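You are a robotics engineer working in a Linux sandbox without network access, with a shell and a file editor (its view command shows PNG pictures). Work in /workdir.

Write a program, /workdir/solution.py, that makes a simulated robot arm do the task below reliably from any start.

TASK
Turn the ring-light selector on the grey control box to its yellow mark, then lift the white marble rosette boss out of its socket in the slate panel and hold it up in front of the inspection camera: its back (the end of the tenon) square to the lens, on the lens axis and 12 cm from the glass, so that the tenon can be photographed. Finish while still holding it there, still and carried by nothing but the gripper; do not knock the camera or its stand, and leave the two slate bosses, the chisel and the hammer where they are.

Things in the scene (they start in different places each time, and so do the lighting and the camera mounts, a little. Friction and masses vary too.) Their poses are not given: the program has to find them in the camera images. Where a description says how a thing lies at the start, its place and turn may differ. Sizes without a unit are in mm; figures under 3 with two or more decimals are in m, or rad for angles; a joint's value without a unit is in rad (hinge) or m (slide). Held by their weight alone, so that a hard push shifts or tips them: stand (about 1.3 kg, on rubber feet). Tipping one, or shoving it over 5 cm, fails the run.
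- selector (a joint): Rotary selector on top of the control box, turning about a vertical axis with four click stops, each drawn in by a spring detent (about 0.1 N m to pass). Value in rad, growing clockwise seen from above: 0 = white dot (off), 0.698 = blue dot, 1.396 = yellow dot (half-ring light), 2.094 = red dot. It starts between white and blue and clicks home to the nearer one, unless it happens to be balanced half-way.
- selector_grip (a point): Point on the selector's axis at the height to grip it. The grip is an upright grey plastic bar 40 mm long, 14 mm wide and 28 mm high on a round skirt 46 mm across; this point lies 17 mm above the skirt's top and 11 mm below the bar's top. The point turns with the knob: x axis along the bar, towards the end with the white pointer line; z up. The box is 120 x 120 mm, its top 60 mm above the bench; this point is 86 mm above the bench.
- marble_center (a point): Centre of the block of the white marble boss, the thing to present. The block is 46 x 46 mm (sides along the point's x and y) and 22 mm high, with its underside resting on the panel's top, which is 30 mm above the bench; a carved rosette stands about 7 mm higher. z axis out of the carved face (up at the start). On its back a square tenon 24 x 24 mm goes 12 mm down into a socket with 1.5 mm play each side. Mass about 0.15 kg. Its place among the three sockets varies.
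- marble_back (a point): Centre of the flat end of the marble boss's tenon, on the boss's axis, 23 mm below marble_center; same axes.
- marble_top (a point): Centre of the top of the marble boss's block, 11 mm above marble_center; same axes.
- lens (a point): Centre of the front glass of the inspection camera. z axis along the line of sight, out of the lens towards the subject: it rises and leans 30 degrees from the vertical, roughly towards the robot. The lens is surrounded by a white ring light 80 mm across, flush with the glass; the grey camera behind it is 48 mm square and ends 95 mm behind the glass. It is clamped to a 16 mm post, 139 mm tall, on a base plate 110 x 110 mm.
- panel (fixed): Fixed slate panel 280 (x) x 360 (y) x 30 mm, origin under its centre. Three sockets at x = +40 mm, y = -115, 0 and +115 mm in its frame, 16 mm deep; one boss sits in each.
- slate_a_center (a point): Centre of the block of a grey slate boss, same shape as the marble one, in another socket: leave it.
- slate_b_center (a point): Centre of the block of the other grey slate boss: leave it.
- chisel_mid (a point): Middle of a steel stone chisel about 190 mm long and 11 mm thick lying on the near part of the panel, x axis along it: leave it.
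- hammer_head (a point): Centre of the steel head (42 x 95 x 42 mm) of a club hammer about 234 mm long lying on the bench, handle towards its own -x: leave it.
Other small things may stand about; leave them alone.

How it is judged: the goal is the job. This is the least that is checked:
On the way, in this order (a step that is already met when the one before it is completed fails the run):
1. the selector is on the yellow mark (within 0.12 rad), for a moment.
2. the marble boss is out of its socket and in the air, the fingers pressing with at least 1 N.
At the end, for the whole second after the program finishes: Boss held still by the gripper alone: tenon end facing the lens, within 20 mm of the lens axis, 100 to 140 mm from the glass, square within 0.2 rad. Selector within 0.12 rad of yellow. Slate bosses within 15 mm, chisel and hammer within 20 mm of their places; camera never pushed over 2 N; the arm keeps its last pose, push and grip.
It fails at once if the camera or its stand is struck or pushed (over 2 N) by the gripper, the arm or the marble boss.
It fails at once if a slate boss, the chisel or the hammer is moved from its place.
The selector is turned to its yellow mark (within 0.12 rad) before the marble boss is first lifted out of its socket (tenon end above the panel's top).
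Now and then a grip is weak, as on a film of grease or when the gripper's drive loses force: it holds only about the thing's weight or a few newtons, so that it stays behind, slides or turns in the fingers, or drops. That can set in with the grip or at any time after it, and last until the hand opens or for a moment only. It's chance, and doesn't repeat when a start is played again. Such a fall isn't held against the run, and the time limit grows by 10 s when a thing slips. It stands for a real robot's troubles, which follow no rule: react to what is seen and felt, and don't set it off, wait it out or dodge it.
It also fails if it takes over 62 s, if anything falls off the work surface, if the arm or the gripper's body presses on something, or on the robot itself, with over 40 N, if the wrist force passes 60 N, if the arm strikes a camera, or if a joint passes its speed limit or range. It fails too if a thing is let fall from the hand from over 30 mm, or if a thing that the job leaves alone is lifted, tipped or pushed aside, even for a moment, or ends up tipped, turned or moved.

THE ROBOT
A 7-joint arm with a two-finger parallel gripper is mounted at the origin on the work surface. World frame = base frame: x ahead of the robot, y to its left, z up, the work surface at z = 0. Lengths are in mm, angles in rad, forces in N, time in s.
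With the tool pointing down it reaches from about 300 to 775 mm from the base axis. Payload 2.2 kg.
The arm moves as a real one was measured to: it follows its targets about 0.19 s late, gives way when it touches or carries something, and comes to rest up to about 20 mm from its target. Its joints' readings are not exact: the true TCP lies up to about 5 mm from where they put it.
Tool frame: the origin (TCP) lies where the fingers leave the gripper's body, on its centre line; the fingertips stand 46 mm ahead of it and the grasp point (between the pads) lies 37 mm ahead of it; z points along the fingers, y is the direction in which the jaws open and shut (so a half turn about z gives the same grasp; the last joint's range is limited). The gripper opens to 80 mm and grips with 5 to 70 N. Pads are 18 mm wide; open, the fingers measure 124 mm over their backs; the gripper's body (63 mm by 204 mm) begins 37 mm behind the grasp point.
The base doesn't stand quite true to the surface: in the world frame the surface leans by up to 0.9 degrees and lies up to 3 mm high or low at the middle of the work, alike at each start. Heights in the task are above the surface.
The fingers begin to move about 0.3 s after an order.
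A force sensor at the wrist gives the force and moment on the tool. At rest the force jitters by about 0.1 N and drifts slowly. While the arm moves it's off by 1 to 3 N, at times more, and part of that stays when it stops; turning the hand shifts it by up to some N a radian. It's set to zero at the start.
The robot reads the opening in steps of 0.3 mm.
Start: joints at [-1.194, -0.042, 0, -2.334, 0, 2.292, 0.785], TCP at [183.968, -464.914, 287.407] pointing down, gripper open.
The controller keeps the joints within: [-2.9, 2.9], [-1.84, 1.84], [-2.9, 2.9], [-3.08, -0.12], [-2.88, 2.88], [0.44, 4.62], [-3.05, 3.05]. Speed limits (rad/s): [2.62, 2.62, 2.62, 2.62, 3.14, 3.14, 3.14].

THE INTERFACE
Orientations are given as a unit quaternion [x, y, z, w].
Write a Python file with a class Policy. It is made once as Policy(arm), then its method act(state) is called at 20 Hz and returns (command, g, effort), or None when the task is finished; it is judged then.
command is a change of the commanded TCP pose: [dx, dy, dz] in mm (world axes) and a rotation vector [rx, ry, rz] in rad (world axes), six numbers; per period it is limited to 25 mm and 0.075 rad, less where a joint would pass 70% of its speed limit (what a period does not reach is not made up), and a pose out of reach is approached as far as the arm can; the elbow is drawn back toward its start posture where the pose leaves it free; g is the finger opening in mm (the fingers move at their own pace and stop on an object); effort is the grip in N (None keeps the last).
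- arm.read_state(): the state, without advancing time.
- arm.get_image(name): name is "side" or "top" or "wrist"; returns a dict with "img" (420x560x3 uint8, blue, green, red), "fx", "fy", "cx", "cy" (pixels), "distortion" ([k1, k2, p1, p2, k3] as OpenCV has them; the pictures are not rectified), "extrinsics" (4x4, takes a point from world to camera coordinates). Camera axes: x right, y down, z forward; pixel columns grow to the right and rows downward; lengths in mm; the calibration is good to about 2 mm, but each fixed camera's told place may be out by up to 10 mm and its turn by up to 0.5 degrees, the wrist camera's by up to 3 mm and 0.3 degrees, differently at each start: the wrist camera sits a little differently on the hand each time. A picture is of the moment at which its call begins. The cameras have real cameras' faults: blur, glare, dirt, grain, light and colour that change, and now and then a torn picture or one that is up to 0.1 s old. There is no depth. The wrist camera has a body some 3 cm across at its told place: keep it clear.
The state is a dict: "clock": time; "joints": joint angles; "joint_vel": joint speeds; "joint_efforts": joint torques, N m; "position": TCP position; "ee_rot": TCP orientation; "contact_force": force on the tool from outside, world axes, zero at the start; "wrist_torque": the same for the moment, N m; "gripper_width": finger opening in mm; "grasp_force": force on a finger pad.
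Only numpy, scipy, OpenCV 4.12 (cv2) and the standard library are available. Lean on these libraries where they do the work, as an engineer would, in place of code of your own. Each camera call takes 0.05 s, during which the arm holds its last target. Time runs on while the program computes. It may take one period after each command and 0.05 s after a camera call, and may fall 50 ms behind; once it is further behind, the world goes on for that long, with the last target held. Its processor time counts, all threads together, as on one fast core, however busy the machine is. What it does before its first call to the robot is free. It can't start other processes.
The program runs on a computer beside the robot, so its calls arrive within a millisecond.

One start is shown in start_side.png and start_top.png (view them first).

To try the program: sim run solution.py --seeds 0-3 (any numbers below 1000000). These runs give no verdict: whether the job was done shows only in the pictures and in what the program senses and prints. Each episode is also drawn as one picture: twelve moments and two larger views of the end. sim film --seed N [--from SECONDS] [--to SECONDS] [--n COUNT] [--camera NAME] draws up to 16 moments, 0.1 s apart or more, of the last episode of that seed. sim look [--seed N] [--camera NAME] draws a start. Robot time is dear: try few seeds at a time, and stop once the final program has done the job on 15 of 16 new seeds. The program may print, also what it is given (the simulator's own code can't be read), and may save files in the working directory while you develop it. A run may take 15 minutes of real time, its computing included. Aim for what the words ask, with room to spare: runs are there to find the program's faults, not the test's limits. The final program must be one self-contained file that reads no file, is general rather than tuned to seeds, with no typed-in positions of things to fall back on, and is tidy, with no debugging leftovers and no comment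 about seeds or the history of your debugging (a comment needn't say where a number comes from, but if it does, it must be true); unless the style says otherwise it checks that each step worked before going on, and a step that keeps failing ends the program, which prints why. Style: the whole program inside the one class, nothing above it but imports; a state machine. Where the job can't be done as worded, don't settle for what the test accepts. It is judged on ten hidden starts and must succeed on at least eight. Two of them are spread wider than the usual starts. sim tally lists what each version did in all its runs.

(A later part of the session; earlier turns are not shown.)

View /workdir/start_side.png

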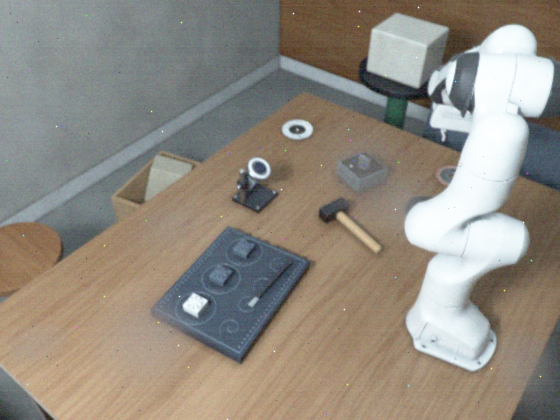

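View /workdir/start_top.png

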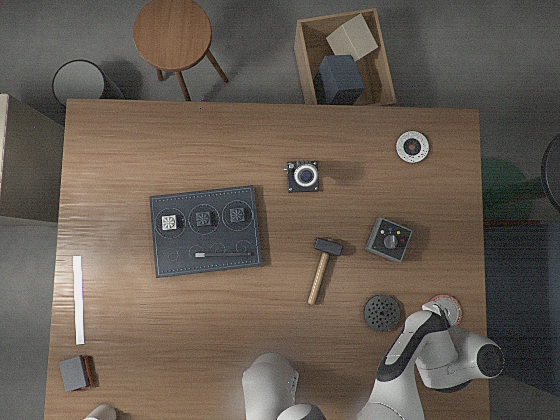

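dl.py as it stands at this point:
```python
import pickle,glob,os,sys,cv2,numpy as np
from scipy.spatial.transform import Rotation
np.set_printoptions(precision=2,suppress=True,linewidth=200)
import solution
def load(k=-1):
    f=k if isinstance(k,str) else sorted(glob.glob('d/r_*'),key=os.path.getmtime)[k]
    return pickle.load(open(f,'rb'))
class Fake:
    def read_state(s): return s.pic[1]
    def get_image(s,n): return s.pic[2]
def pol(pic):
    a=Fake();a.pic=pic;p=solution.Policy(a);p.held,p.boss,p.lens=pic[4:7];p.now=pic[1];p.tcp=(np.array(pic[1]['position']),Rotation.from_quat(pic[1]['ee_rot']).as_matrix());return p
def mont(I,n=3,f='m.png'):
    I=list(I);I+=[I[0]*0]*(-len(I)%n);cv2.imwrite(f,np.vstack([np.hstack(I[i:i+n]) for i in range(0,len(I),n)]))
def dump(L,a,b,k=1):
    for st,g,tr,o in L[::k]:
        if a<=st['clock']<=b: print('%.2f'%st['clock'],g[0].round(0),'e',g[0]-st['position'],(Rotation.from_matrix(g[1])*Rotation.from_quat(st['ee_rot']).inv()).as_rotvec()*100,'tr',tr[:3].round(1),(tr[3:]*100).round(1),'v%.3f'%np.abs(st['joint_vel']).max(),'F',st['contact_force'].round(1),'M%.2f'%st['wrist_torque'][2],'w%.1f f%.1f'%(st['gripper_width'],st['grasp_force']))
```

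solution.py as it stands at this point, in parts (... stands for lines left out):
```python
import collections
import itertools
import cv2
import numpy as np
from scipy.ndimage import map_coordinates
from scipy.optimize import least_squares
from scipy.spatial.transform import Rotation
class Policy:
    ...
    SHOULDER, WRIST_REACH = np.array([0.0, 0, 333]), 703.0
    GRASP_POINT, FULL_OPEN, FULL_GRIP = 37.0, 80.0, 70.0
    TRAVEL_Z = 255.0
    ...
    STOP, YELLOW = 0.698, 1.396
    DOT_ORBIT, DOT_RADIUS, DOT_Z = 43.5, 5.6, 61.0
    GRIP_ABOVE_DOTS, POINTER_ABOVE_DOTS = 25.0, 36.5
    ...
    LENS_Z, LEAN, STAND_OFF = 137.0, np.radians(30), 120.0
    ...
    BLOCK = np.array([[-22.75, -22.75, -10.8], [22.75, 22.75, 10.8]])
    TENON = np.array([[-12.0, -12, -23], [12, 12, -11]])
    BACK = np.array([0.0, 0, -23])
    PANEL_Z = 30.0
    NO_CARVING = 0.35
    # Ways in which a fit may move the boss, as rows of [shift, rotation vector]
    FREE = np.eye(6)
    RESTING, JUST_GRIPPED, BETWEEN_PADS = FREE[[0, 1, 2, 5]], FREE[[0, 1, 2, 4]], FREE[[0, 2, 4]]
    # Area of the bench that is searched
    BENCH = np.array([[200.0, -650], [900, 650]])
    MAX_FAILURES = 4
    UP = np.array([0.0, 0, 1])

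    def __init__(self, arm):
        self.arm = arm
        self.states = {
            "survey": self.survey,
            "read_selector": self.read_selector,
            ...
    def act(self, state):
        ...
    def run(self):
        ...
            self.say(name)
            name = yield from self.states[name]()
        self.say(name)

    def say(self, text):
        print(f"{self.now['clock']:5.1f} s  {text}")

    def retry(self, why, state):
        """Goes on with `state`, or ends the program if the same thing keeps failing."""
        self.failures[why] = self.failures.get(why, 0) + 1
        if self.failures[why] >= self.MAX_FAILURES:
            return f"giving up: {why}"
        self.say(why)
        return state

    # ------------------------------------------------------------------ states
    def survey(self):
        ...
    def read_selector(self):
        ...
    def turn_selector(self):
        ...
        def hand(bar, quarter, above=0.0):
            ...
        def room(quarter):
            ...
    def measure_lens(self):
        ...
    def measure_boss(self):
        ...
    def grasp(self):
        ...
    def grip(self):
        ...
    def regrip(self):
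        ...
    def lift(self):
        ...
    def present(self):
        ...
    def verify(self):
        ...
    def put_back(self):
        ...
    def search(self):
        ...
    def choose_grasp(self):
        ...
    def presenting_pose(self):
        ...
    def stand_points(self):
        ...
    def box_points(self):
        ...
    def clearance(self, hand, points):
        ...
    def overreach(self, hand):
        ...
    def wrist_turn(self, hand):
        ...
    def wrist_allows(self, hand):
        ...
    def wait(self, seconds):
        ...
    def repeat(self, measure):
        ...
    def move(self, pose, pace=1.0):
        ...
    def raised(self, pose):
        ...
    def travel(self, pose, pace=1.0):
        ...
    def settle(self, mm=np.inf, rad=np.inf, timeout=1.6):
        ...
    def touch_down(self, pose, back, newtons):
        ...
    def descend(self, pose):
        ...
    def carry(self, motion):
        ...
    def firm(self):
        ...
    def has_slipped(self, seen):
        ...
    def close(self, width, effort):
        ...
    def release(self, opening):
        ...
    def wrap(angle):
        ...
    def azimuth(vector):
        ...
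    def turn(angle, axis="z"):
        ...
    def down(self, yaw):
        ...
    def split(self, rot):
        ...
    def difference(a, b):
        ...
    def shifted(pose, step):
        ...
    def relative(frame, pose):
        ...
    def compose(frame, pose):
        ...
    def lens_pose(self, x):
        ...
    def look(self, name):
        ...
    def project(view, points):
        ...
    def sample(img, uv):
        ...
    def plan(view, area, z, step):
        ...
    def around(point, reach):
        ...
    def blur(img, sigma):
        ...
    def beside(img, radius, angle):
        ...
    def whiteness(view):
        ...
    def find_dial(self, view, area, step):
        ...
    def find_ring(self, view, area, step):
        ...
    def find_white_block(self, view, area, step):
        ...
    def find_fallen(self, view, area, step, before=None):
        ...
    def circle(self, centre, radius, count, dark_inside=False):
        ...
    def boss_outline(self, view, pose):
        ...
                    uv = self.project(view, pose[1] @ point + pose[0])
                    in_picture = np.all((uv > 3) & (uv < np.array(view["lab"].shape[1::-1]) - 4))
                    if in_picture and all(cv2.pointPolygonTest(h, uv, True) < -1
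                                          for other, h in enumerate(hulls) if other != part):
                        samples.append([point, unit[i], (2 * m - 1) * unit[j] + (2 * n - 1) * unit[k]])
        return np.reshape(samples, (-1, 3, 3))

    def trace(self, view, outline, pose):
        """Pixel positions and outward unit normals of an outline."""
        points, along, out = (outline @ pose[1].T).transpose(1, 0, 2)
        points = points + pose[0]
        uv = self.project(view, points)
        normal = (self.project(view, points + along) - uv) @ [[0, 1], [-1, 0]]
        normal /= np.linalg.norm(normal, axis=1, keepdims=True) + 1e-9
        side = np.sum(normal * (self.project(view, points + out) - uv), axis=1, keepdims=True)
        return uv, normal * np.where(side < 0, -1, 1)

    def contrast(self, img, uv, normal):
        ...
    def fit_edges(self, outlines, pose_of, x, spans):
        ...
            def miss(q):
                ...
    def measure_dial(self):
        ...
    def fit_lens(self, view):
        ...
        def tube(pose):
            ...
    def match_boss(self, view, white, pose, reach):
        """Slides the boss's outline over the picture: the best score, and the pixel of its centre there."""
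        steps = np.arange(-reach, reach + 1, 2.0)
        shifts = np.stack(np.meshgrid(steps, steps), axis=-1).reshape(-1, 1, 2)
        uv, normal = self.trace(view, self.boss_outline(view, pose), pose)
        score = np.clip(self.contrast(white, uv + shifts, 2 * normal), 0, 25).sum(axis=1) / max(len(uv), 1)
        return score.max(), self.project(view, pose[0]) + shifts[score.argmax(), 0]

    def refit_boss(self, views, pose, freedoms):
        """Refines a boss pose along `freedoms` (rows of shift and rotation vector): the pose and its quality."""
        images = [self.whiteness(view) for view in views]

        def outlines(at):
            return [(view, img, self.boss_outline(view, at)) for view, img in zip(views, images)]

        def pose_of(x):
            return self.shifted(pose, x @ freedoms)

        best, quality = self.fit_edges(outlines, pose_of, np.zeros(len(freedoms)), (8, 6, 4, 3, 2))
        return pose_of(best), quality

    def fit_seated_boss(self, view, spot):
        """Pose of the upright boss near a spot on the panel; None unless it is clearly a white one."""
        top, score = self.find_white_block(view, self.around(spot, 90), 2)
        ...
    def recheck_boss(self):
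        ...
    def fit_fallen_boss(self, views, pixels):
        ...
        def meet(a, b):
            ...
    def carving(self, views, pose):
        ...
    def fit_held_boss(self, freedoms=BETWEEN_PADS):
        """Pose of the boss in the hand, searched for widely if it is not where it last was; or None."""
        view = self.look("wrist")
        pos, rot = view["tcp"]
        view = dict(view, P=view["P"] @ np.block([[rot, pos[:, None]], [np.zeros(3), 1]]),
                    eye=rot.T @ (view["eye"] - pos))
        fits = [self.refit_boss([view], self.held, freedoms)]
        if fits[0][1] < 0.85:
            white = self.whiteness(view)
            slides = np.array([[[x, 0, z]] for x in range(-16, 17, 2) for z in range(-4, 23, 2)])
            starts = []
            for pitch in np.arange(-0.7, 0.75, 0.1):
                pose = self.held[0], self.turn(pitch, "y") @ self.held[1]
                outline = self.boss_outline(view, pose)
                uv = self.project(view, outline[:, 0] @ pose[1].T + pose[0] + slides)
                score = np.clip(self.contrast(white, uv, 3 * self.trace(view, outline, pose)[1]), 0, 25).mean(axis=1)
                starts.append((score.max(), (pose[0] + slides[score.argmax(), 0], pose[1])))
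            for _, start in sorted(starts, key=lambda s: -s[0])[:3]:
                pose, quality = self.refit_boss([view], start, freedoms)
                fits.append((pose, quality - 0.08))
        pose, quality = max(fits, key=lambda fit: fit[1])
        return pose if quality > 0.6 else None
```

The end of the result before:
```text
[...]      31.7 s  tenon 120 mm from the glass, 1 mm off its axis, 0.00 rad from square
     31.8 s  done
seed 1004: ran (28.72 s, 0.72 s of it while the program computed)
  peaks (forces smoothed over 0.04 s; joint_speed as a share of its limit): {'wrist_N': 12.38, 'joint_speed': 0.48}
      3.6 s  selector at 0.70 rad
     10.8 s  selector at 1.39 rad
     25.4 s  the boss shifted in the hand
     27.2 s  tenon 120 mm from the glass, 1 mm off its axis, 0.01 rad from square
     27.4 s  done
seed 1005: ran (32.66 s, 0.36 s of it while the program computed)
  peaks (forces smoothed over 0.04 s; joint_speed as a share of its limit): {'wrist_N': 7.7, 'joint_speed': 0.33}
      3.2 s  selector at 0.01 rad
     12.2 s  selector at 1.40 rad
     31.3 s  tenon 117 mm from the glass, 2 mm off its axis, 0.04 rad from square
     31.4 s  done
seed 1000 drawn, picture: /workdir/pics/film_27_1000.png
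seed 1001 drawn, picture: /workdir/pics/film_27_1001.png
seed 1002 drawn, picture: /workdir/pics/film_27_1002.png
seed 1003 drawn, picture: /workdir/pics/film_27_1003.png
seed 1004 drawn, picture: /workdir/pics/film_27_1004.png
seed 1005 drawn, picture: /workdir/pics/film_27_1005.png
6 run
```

```bash
cd /workdir; sim film --seed 1002 --from 22.5 --to 30 --n 6 --camera wrist; sim film --seed 1004 --from 20 --to 28.5 --n 6 --camera wrist; ls -t pics | head -2; python3 -c "
import cv2,numpy as np,glob,os
F=sorted(glob.glob('pics/*'),key=os.path.getmtime)[-2:];cv2.imwrite('m.png',np.vstack([cv2.imread(f) for f in F]))"
```

View /workdir/m.png

```text
picture: /workdir/pics/part_0_1002.png
picture: /workdir/pics/part_1_1004.png
part_1_1004.png
part_0_1002.png
```

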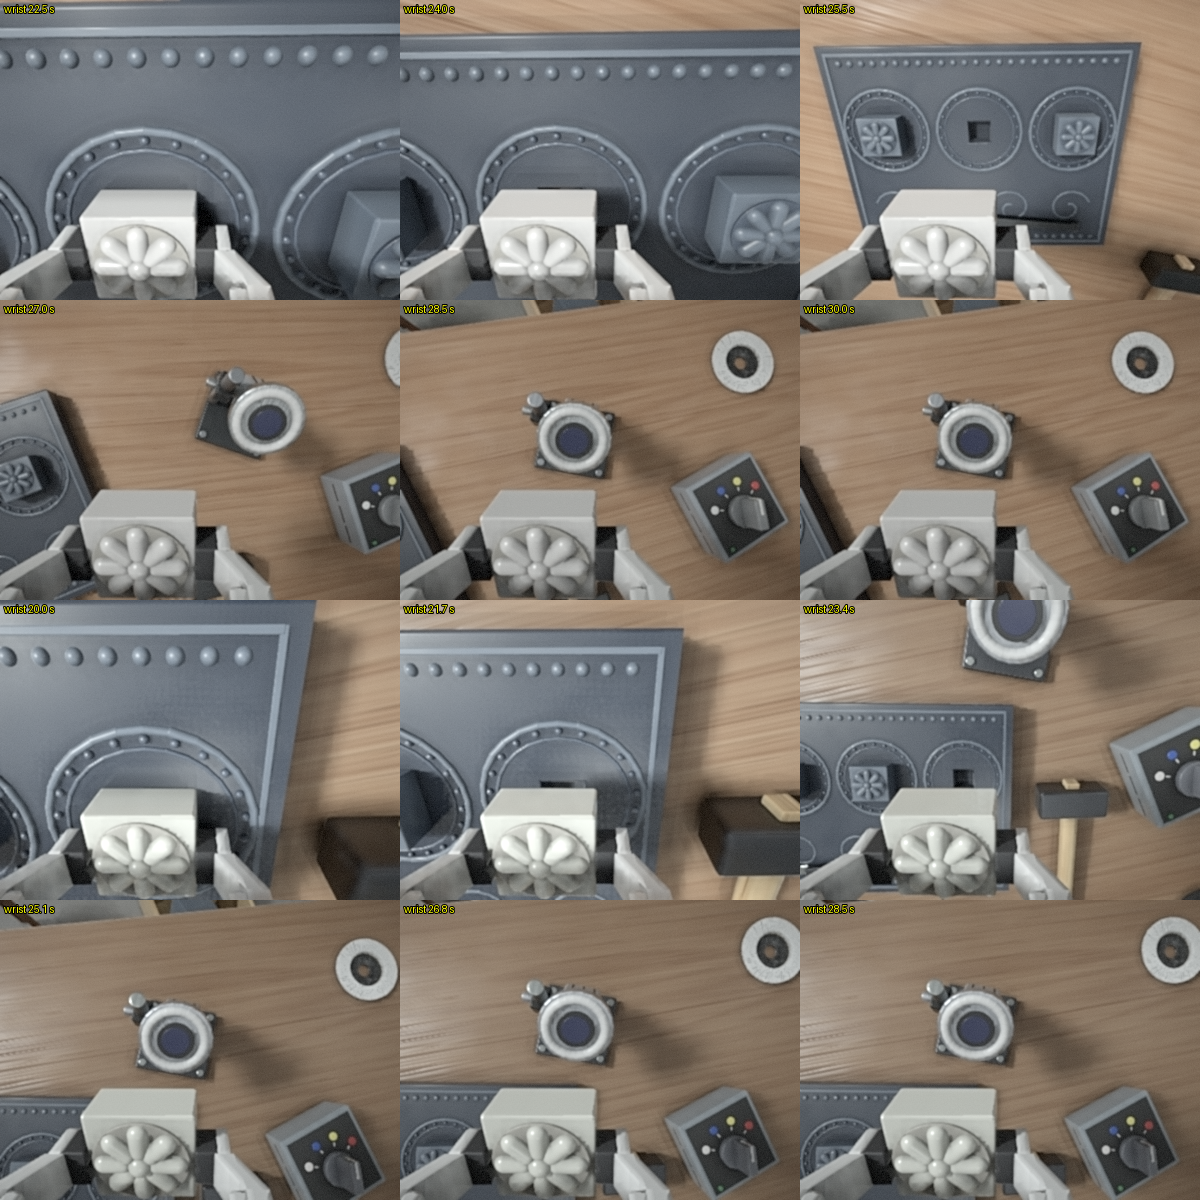

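```bash
cd /workdir; cat solution.py devtail.py > dev.py; sed 's/NDROP=1/NDROP=0/' droptail.py >> dev.py; sim run dev.py --seeds 1002,1004,1005 | grep -E "tenon|shift|saved"; cat > held.py <<'E'
from dl import *
out=[]
for f in sorted(glob.glob('d/r_*'),key=os.path.getmtime)[-3:]:
  L,P,M=load(f);H=[q for q in P if q[3]=='lift'][0][4]
  for pic in [q for q in P if q[3]=='lift'][:1]+[q for q in P if q[3]=='verify'][:2]:
    p=pol(pic);p.held=H;rb=p.refit_boss;Q=[]
    def f2(*a): r=rb(*a);Q.append((round(float(r[1]),2),p.difference(r[0],H)[[0,2,4]]));return r
    p.refit_boss=f2;h=p.fit_held_boss();print(f,H[0],Q)
    v=p.look('w');im=cv2.resize((cv2.cvtColor(v['lab'],cv2.COLOR_Lab2BGR)*255).astype('u1')[240:,80:300],None,fx=3,fy=3,interpolation=cv2.INTER_CUBIC)
    for hh,col in((H,(0,255,0)),(h,(0,0,255))):
      ps=p.compose(p.tcp,hh)
      U=p.trace(v,p.boss_outline(v,ps),ps)[0]
      if hh is H: U=np.r_[U,p.project(v,p.circle([0,0,11.5],21,40)[:,0]@ps[1].T+ps[0])]
      for u in U: cv2.circle(im,tuple(((u-[80,240])*3+1).round().astype(int)),2,col,-1)
    out.append(im)
mont(out,3)
E
python3 held.py
```

View /workdir/m.png

```text
     17.8 s  tenon 121 mm from the glass, 0 mm off its axis, 0.01 rad from square
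    saved d/r_702_-159_23288.pkl
     19.2 s  the boss shifted in the hand
     21.1 s  tenon 120 mm from the glass, 1 mm off its axis, 0.02 rad from square
    saved d/r_705_-123_23292.pkl
     20.0 s  tenon 119 mm from the glass, 1 mm off its axis, 0.01 rad from square
    saved d/r_681_-219_23289.pkl
d/r_702_-159_23288.pkl [-2.11 -1.17 39.71] [(0.98, array([ 0.06,  0.05, -0.  ]))]
d/r_702_-159_23288.pkl [-2.11 -1.17 39.71] [(0.91, array([ 0.06, -0.13, -0.  ]))]
d/r_702_-159_23288.pkl [-2.11 -1.17 39.71] [(0.91, array([ 0.1 , -0.22, -0.01]))]
d/r_681_-219_23289.pkl [-1.07 -0.1  39.68] [(0.98, array([0.07, 0.06, 0.  ]))]
d/r_681_-219_23289.pkl [-1.07 -0.1  39.68] [(0.94, array([0.02, 0.17, 0.01]))]
d/r_681_-219_23289.pkl [-1.07 -0.1  39.68] [(0.88, array([0.05, 0.11, 0.01]))]
d/r_705_-123_23292.pkl [-0.74 -0.44 39.92] [(0.9, array([ 0.26,  0.06, -0.  ]))]
d/r_705_-123_23292.pkl [-0.74 -0.44 39.92] [(0.76, array([-0.55,  1.92,  0.12])), (0.71, array([-0.51,  1.93,  0.12])), (0.78, array([ 0.17, -0.32, -0.03])), (0.76, array([-0.56,  1.88,  0.11]))]
d/r_705_-123_23292.pkl [-0.74 -0.44 39.92] [(0.67, array([-0.54,  1.91,  0.12])), (0.67, array([-0.53,  1.92,  0.12])), (0.69, array([-0.51,  1.86,  0.12])), (0.63, array([-0.53,  1.91,  0.12]))]
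```

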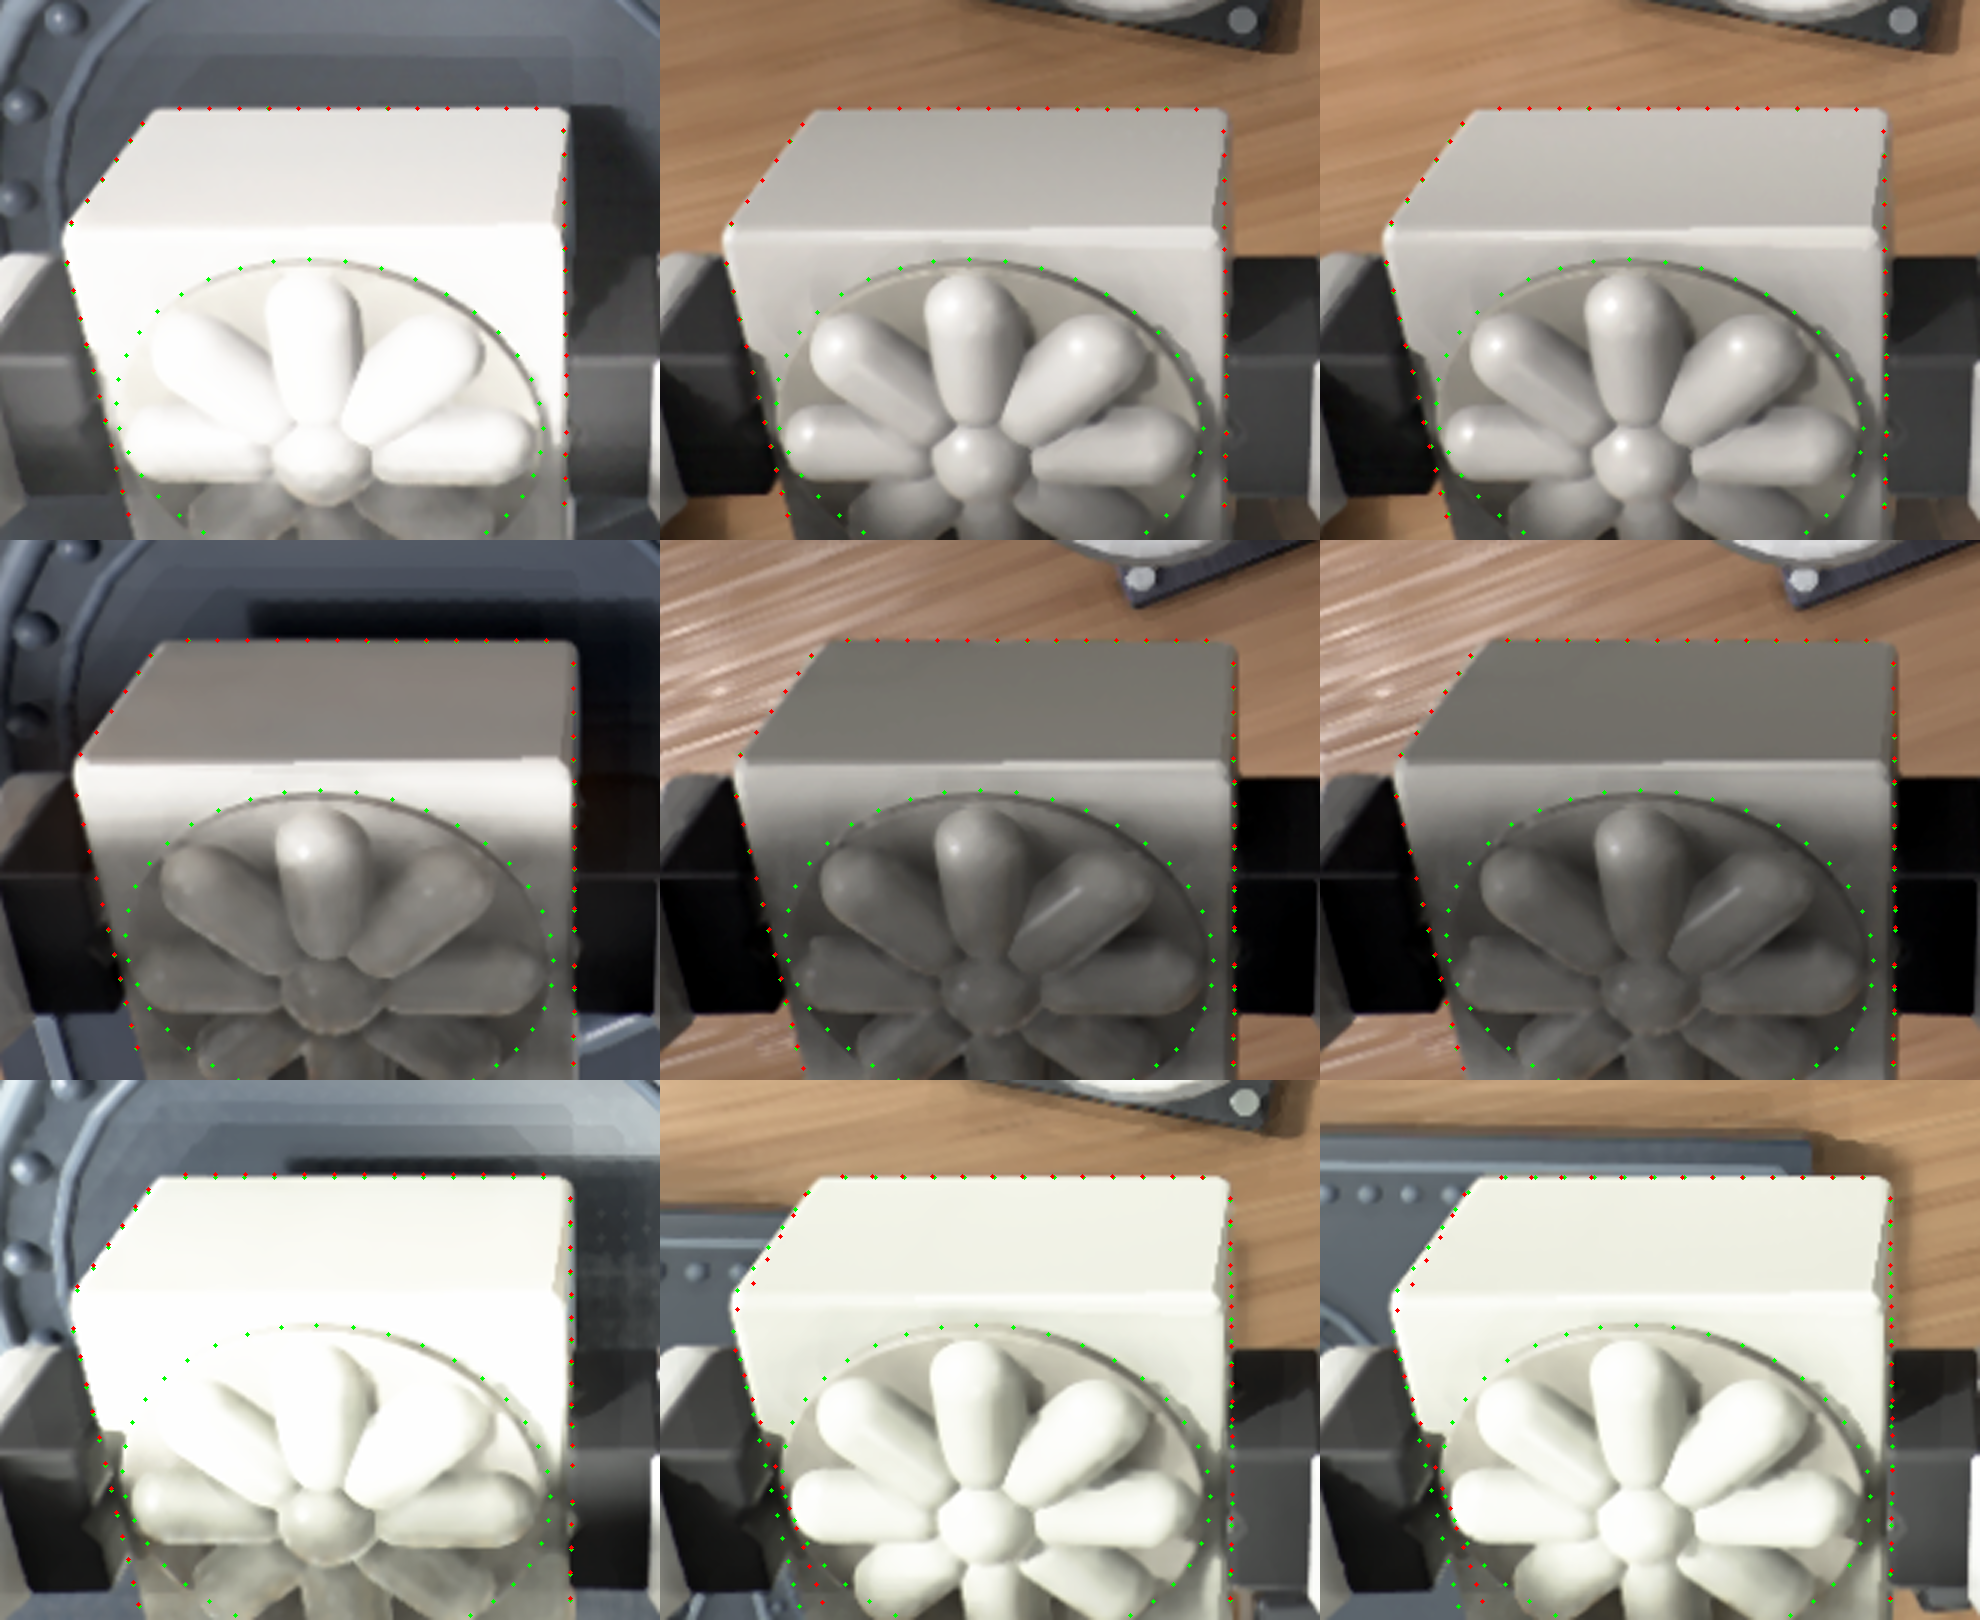

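```bash
cd /workdir; cp solution.py old_solution.py; python3 - <<'E'
s=open('solution.py').read()
def rep(a,b):
    global s
    assert a in s,a
    s=s.replace(a,b)
rep('''    def refit_boss(self, views, pose, freedoms):
        """Refines a boss pose along `freedoms` (rows of shift and rotation vector): the pose and its quality."""
        images = [self.whiteness(view) for view in views]

        def outlines(at):
            return [(view, img, self.boss_outline(view, at)) for view, img in zip(views, images)]
''','''    def refit_boss(self, views, pose, freedoms, spans=(8, 6, 4, 3, 2), close_up=False):
        """Refines a boss pose along `freedoms` (rows of shift and rotation vector): the pose and its quality."""
        images = [self.whiteness(view) for view in views]

        def outlines(at):
            found = [(view, img, self.boss_outline(view, at)) for view, img in zip(views, images)]
            if close_up:
                found += [(view, view["lab"][..., 0], rim) for view in views for rim in self.rosette_rim(view, at)]
            return found
''')
rep("np.zeros(len(freedoms)), (8, 6, 4, 3, 2))","np.zeros(len(freedoms)), spans)")
rep('''    def trace(''','''    def rosette_rim(self, view, pose):
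        """The near arc of the dark line round the rosette, as a list that is empty if it faces away."""
        sight = pose[1].T @ (view["eye"] - pose[0])
        rim = self.circle([0, 0, 11.5], 21.0, 72, dark_inside=True)
        near = rim[:, 0, :2] @ sight[:2] > 0.55 * 21.0 * np.linalg.norm(sight[:2])
        return [rim[near]] if sight[2] > 0.45 * np.linalg.norm(sight) and near.sum() >= 12 else []

    def trace(''')
rep('''        fits = [self.refit_boss([view], self.held, freedoms)]
        if fits[0][1] < 0.85:
''','''        fits = [self.refit_boss([view], self.held, freedoms, (3, 2), close_up=True)]
        if fits[0][1] < 0.85:
''')
rep('''            for _, start in sorted(starts, key=lambda s: -s[0])[:3]:
                pose, quality = self.refit_boss([view], start, freedoms)
''','''            for start in [self.held] + [pose for _, pose in sorted(starts, key=lambda s: -s[0])[:3]]:
                pose, quality = self.refit_boss([view], start, freedoms, close_up=True)
''')
rep('''    def retry(self, why, state):
        """Goes on with `state`, or ends the program if the same thing keeps failing."""
        self.failures[why] = self.failures.get(why, 0) + 1
        if self.failures[why] >= self.MAX_FAILURES:''','''    def retry(self, why, state):
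        """Goes on with `state`, or ends the program if the same thing keeps failing."""
        self.failures[why] = self.failures.get(why, 0) + 1
        if self.failures[why] >= (self.MAX_REGRIPS if state == "regrip" else self.MAX_FAILURES):''')
rep("    MAX_FAILURES = 4\n","    MAX_FAILURES, MAX_REGRIPS = 4, 8\n")
open('solution.py','w').write(s)
E
cat > held2.py <<'E'
from dl import *
for f in sorted(glob.glob('d/r_*'),key=os.path.getmtime):
  L,P,M=load(f);H=None
  for i,pic in enumerate(P):
    if pic[4] is None or pic[3] in('search','put_back') or (pic[3]=='grasp' and not(i+1<len(P) and P[i+1][3]=='lift')): continue
    p=pol(pic);rb=p.refit_boss;Q=[]
    def f2(*a,**k): r=rb(*a,**k);Q.append(round(float(r[1]),2));return r
    p.refit_boss=f2
    if pic[3] in('grip','grasp'): H=p.fit_held_boss(p.JUST_GRIPPED);print('\n'+f[2:],'GRIP',H and p.difference(H,pic[4])[[0,1,2,4]],max(Q),end='');H=H or pic[4];continue
    p.held=H;h=p.fit_held_boss();print(' |',pic[3][0],h and p.difference(h,H)[[0,2,4]],Q[0],max(Q),end='')
E
python3 held2.py
```

```text

r_692_-221_22058.pkl GRIP [ 1.39  0.15 -2.71  0.  ] 0.91 | l [0.02 0.1  0.  ] 0.91 0.91 | l [0.4  0.22 0.02] 0.94 0.94 | p [ 0.1  -0.06  0.01] 0.88 0.88 | p [ 0.09 -0.06  0.  ] 0.9 0.9
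r_674_-215_22063.pkl GRIP [ 0.32 -1.08 -1.01  0.01] 0.85 | l [-5.83 11.68 -0.02] 0.5 0.96 | l None 0.34 0.44 | p None 0.34 0.51 | p None 0.31 0.47
r_629_-260_22329.pkl GRIP [ 1.4  -1.29 -1.89  0.01] 0.97 | l [0.17 0.15 0.01] 0.97 0.97 | v [ 0.17 -0.1   0.  ] 0.97 0.97 | v [ 0.13 -0.02  0.  ] 0.94 0.94
r_650_-296_22330.pkl GRIP [ 1.08  1.4  -2.85  0.01] 0.88 | l [0.16 0.12 0.  ] 0.83 0.84 | v [ 0.39 -0.02  0.01] 0.94 0.94 | v [0.33 0.03 0.01] 0.94 0.94
r_689_-218_22413.pkl GRIP [-0.81 -0.87  0.67  0.  ] 0.94 | l [ 0.13 -0.05 -0.  ] 0.92 0.92
r_689_-218_22413.pkl GRIP [-0.11 -0.16  0.37  0.01] 0.73 | l [0.38 0.25 0.03] 0.73 0.73
r_689_-218_22413.pkl GRIP [ 0.27 -0.27  0.33  0.05] 0.91 | l [0.02 0.01 0.  ] 0.85 0.85
r_725_-20_22531.pkl GRIP [-0.91 -0.08  0.48  0.02] 0.96 | l [-0.03  0.09 -0.  ] 0.9 0.9 | v [ 0.07 -0.1   0.  ] 0.94 0.94 | v [ 0.1  -0.12  0.  ] 0.94 0.94
r_677_-83_22534.pkl GRIP [-0.93 -0.53  1.16  0.01] 0.93 | l [0.   0.08 0.  ] 0.91 0.91 | v [-0.16 -0.11 -0.01] 0.83 0.84 | v [-0.19 -0.05 -0.01] 0.84 0.84
r_695_-68_22536.pkl GRIP [-0.63  0.18  0.46 -0.01] 0.99 | l [ 0.07 -0.01  0.  ] 0.97 0.97 | v [-0.02 -0.13 -0.  ] 0.91 0.91 | v [-0.04 -0.1  -0.  ] 0.89 0.89
r_650_-86_22537.pkl GRIP [-0.5  -0.69  0.18  0.01] 0.99 | l [0.03 0.01 0.  ] 0.99 0.99 | v [-0.28  0.   -0.01] 0.77 0.81 | v [-0.24 -0.   -0.01] 0.75 0.76
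r_662_-257_22560.pkl GRIP [-0.54 -1.59 -0.18  0.02] 0.93 | l [-0.01  0.01 -0.  ] 0.9 0.9 | v [-0.08 -0.01 -0.01] 0.97 0.97 | v [-0.04 -0.02 -0.01] 0.97 0.97
r_647_-206_22562.pkl GRIP [-0.61 -0.12  0.15  0.01] 0.93 | l [0.01 0.04 0.  ] 0.94 0.94 | v [-0.25  0.36  0.  ] 0.96 0.96 | v [-0.01 -0.02 -0.  ] 0.96 0.96
r_745_-126_22859.pkl GRIP [-0.71  0.86 -0.21 -0.  ] 1.0 | l [0.11 0.13 0.01] 0.99 0.99
r_735_-85_22871.pkl GRIP [-0.95 -1.07  0.25  0.01] 0.89 | l [ 0.1 -0.1  0. ] 0.92 0.92
r_735_-85_22871.pkl GRIP [-0.46  0.62  0.23  0.01] 0.86 | l [-0.3   0.26  0.  ] 0.88 0.88 | v [0.   0.05 0.01] 0.95 0.95 | v [ 0.09 -0.03  0.01] 0.91 0.91
r_697_-31_22896.pkl GRIP [-1.47 -2.83  1.63  0.  ] 0.97 | l [ 0.06 -0.03 -0.  ] 0.97 0.97
r_697_-31_22896.pkl GRIP None 0.36
r_697_-31_22896.pkl GRIP None 0.36 | l None 0.19 0.29 | l None 0.19 0.3 | v None 0.24 0.47 | v None 0.2 0.45 | v None 0.22 0.32 | v None 0.2 0.36
r_700_-49_22906.pkl GRIP [-0.48 -1.23  0.13  0.01] 0.9 | l [ 0.07 -0.1  -0.  ] 0.93 0.93
r_700_-49_22906.pkl GRIP None 0.59
r_700_-49_22906.pkl GRIP None 0.55
r_700_-49_22906.pkl GRIP None 0.64
r_700_-49_22906.pkl GRIP None 0.66 | l None 0.28 0.52 | l None 0.28 0.54
r_700_-49_22906.pkl GRIP None 0.55
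r_700_-49_22906.pkl GRIP None 0.55 | l None 0.36 0.53 | l None 0.4 0.55 | v None 0.48 0.48 | v None 0.47 0.48 | v None 0.49 0.51 | v None 0.45 0.52
r_700_-49_22906.pkl GRIP [-2.72 -0.14  5.45  0.63] 0.78
r_700_-49_22906.pkl GRIP None 0.59 | l None 0.31 0.52 | l None 0.3 0.51 | v None 0.5 0.5 | v None 0.53 0.53 | v None 0.52 0.52 | v None 0.53 0.53
r_719_-195_23069.pkl GRIP [ 0.29 -0.53 -0.94  0.02] 0.86 | l [ 0.43 -0.73 -0.  ] 0.87 0.87
r_719_-195_23069.pkl GRIP [-0.39 -0.3   0.4  -0.05] 0.66 | l [-0.52 -0.13 -0.03] 0.64 0.7 | v [ 0.22 -0.55  0.05] 0.93 0.93 | v [ 0.21 -0.53  0.05] 0.93 0.93 | v [ 0.21 -0.55  0.04] 0.9 0.9 | v [ 0.23 -0.57  0.04] 0.93 0.93 | v [ 0.22 -0.56  0.04] 0.91 0.91 | v [ 0.19 -0.52  0.04] 0.96 0.96
r_700_-48_23070.pkl GRIP [ 0.49 -0.9  -0.82  0.01] 0.89 | l [ 0.14  0.38 -0.  ] 0.9 0.9
r_700_-48_23070.pkl GRIP [ 1.11 -1.08 -1.74  0.02] 0.95 | l [ 0.25 -0.45  0.  ] 0.82 0.82 | v None 0.54 0.56 | v None 0.58 0.58 | v None 0.58 0.6 | v None 0.58 0.62
r_702_-159_23288.pkl GRIP [-0.54 -1.57  0.47  0.01] 0.96 | l [ 0.13 -0.1   0.  ] 0.96 0.96 | v [ 0.15 -0.31 -0.01] 0.91 0.91 | v [ 0.18 -0.3  -0.  ] 0.91 0.91
r_681_-219_23289.pkl GRIP [-0.83 -0.78  0.01  0.01] 0.97 | l [0.16 0.   0.01] 0.97 0.97 | v [0.09 0.06 0.01] 0.96 0.96 | v [0.1  0.01 0.01] 0.92 0.92
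r_705_-123_23292.pkl GRIP [-0.08 -0.92 -0.03 -0.  ] 0.82 | l [0.23 0.03 0.01] 0.83 0.83 | v [ 0.12 -0.16 -0.01] 0.76 0.78 | v [ 0.24 -0.39 -0.01] 0.84 0.84 | v [ 0.25 -0.39 -0.01] 0.8 0.8
```

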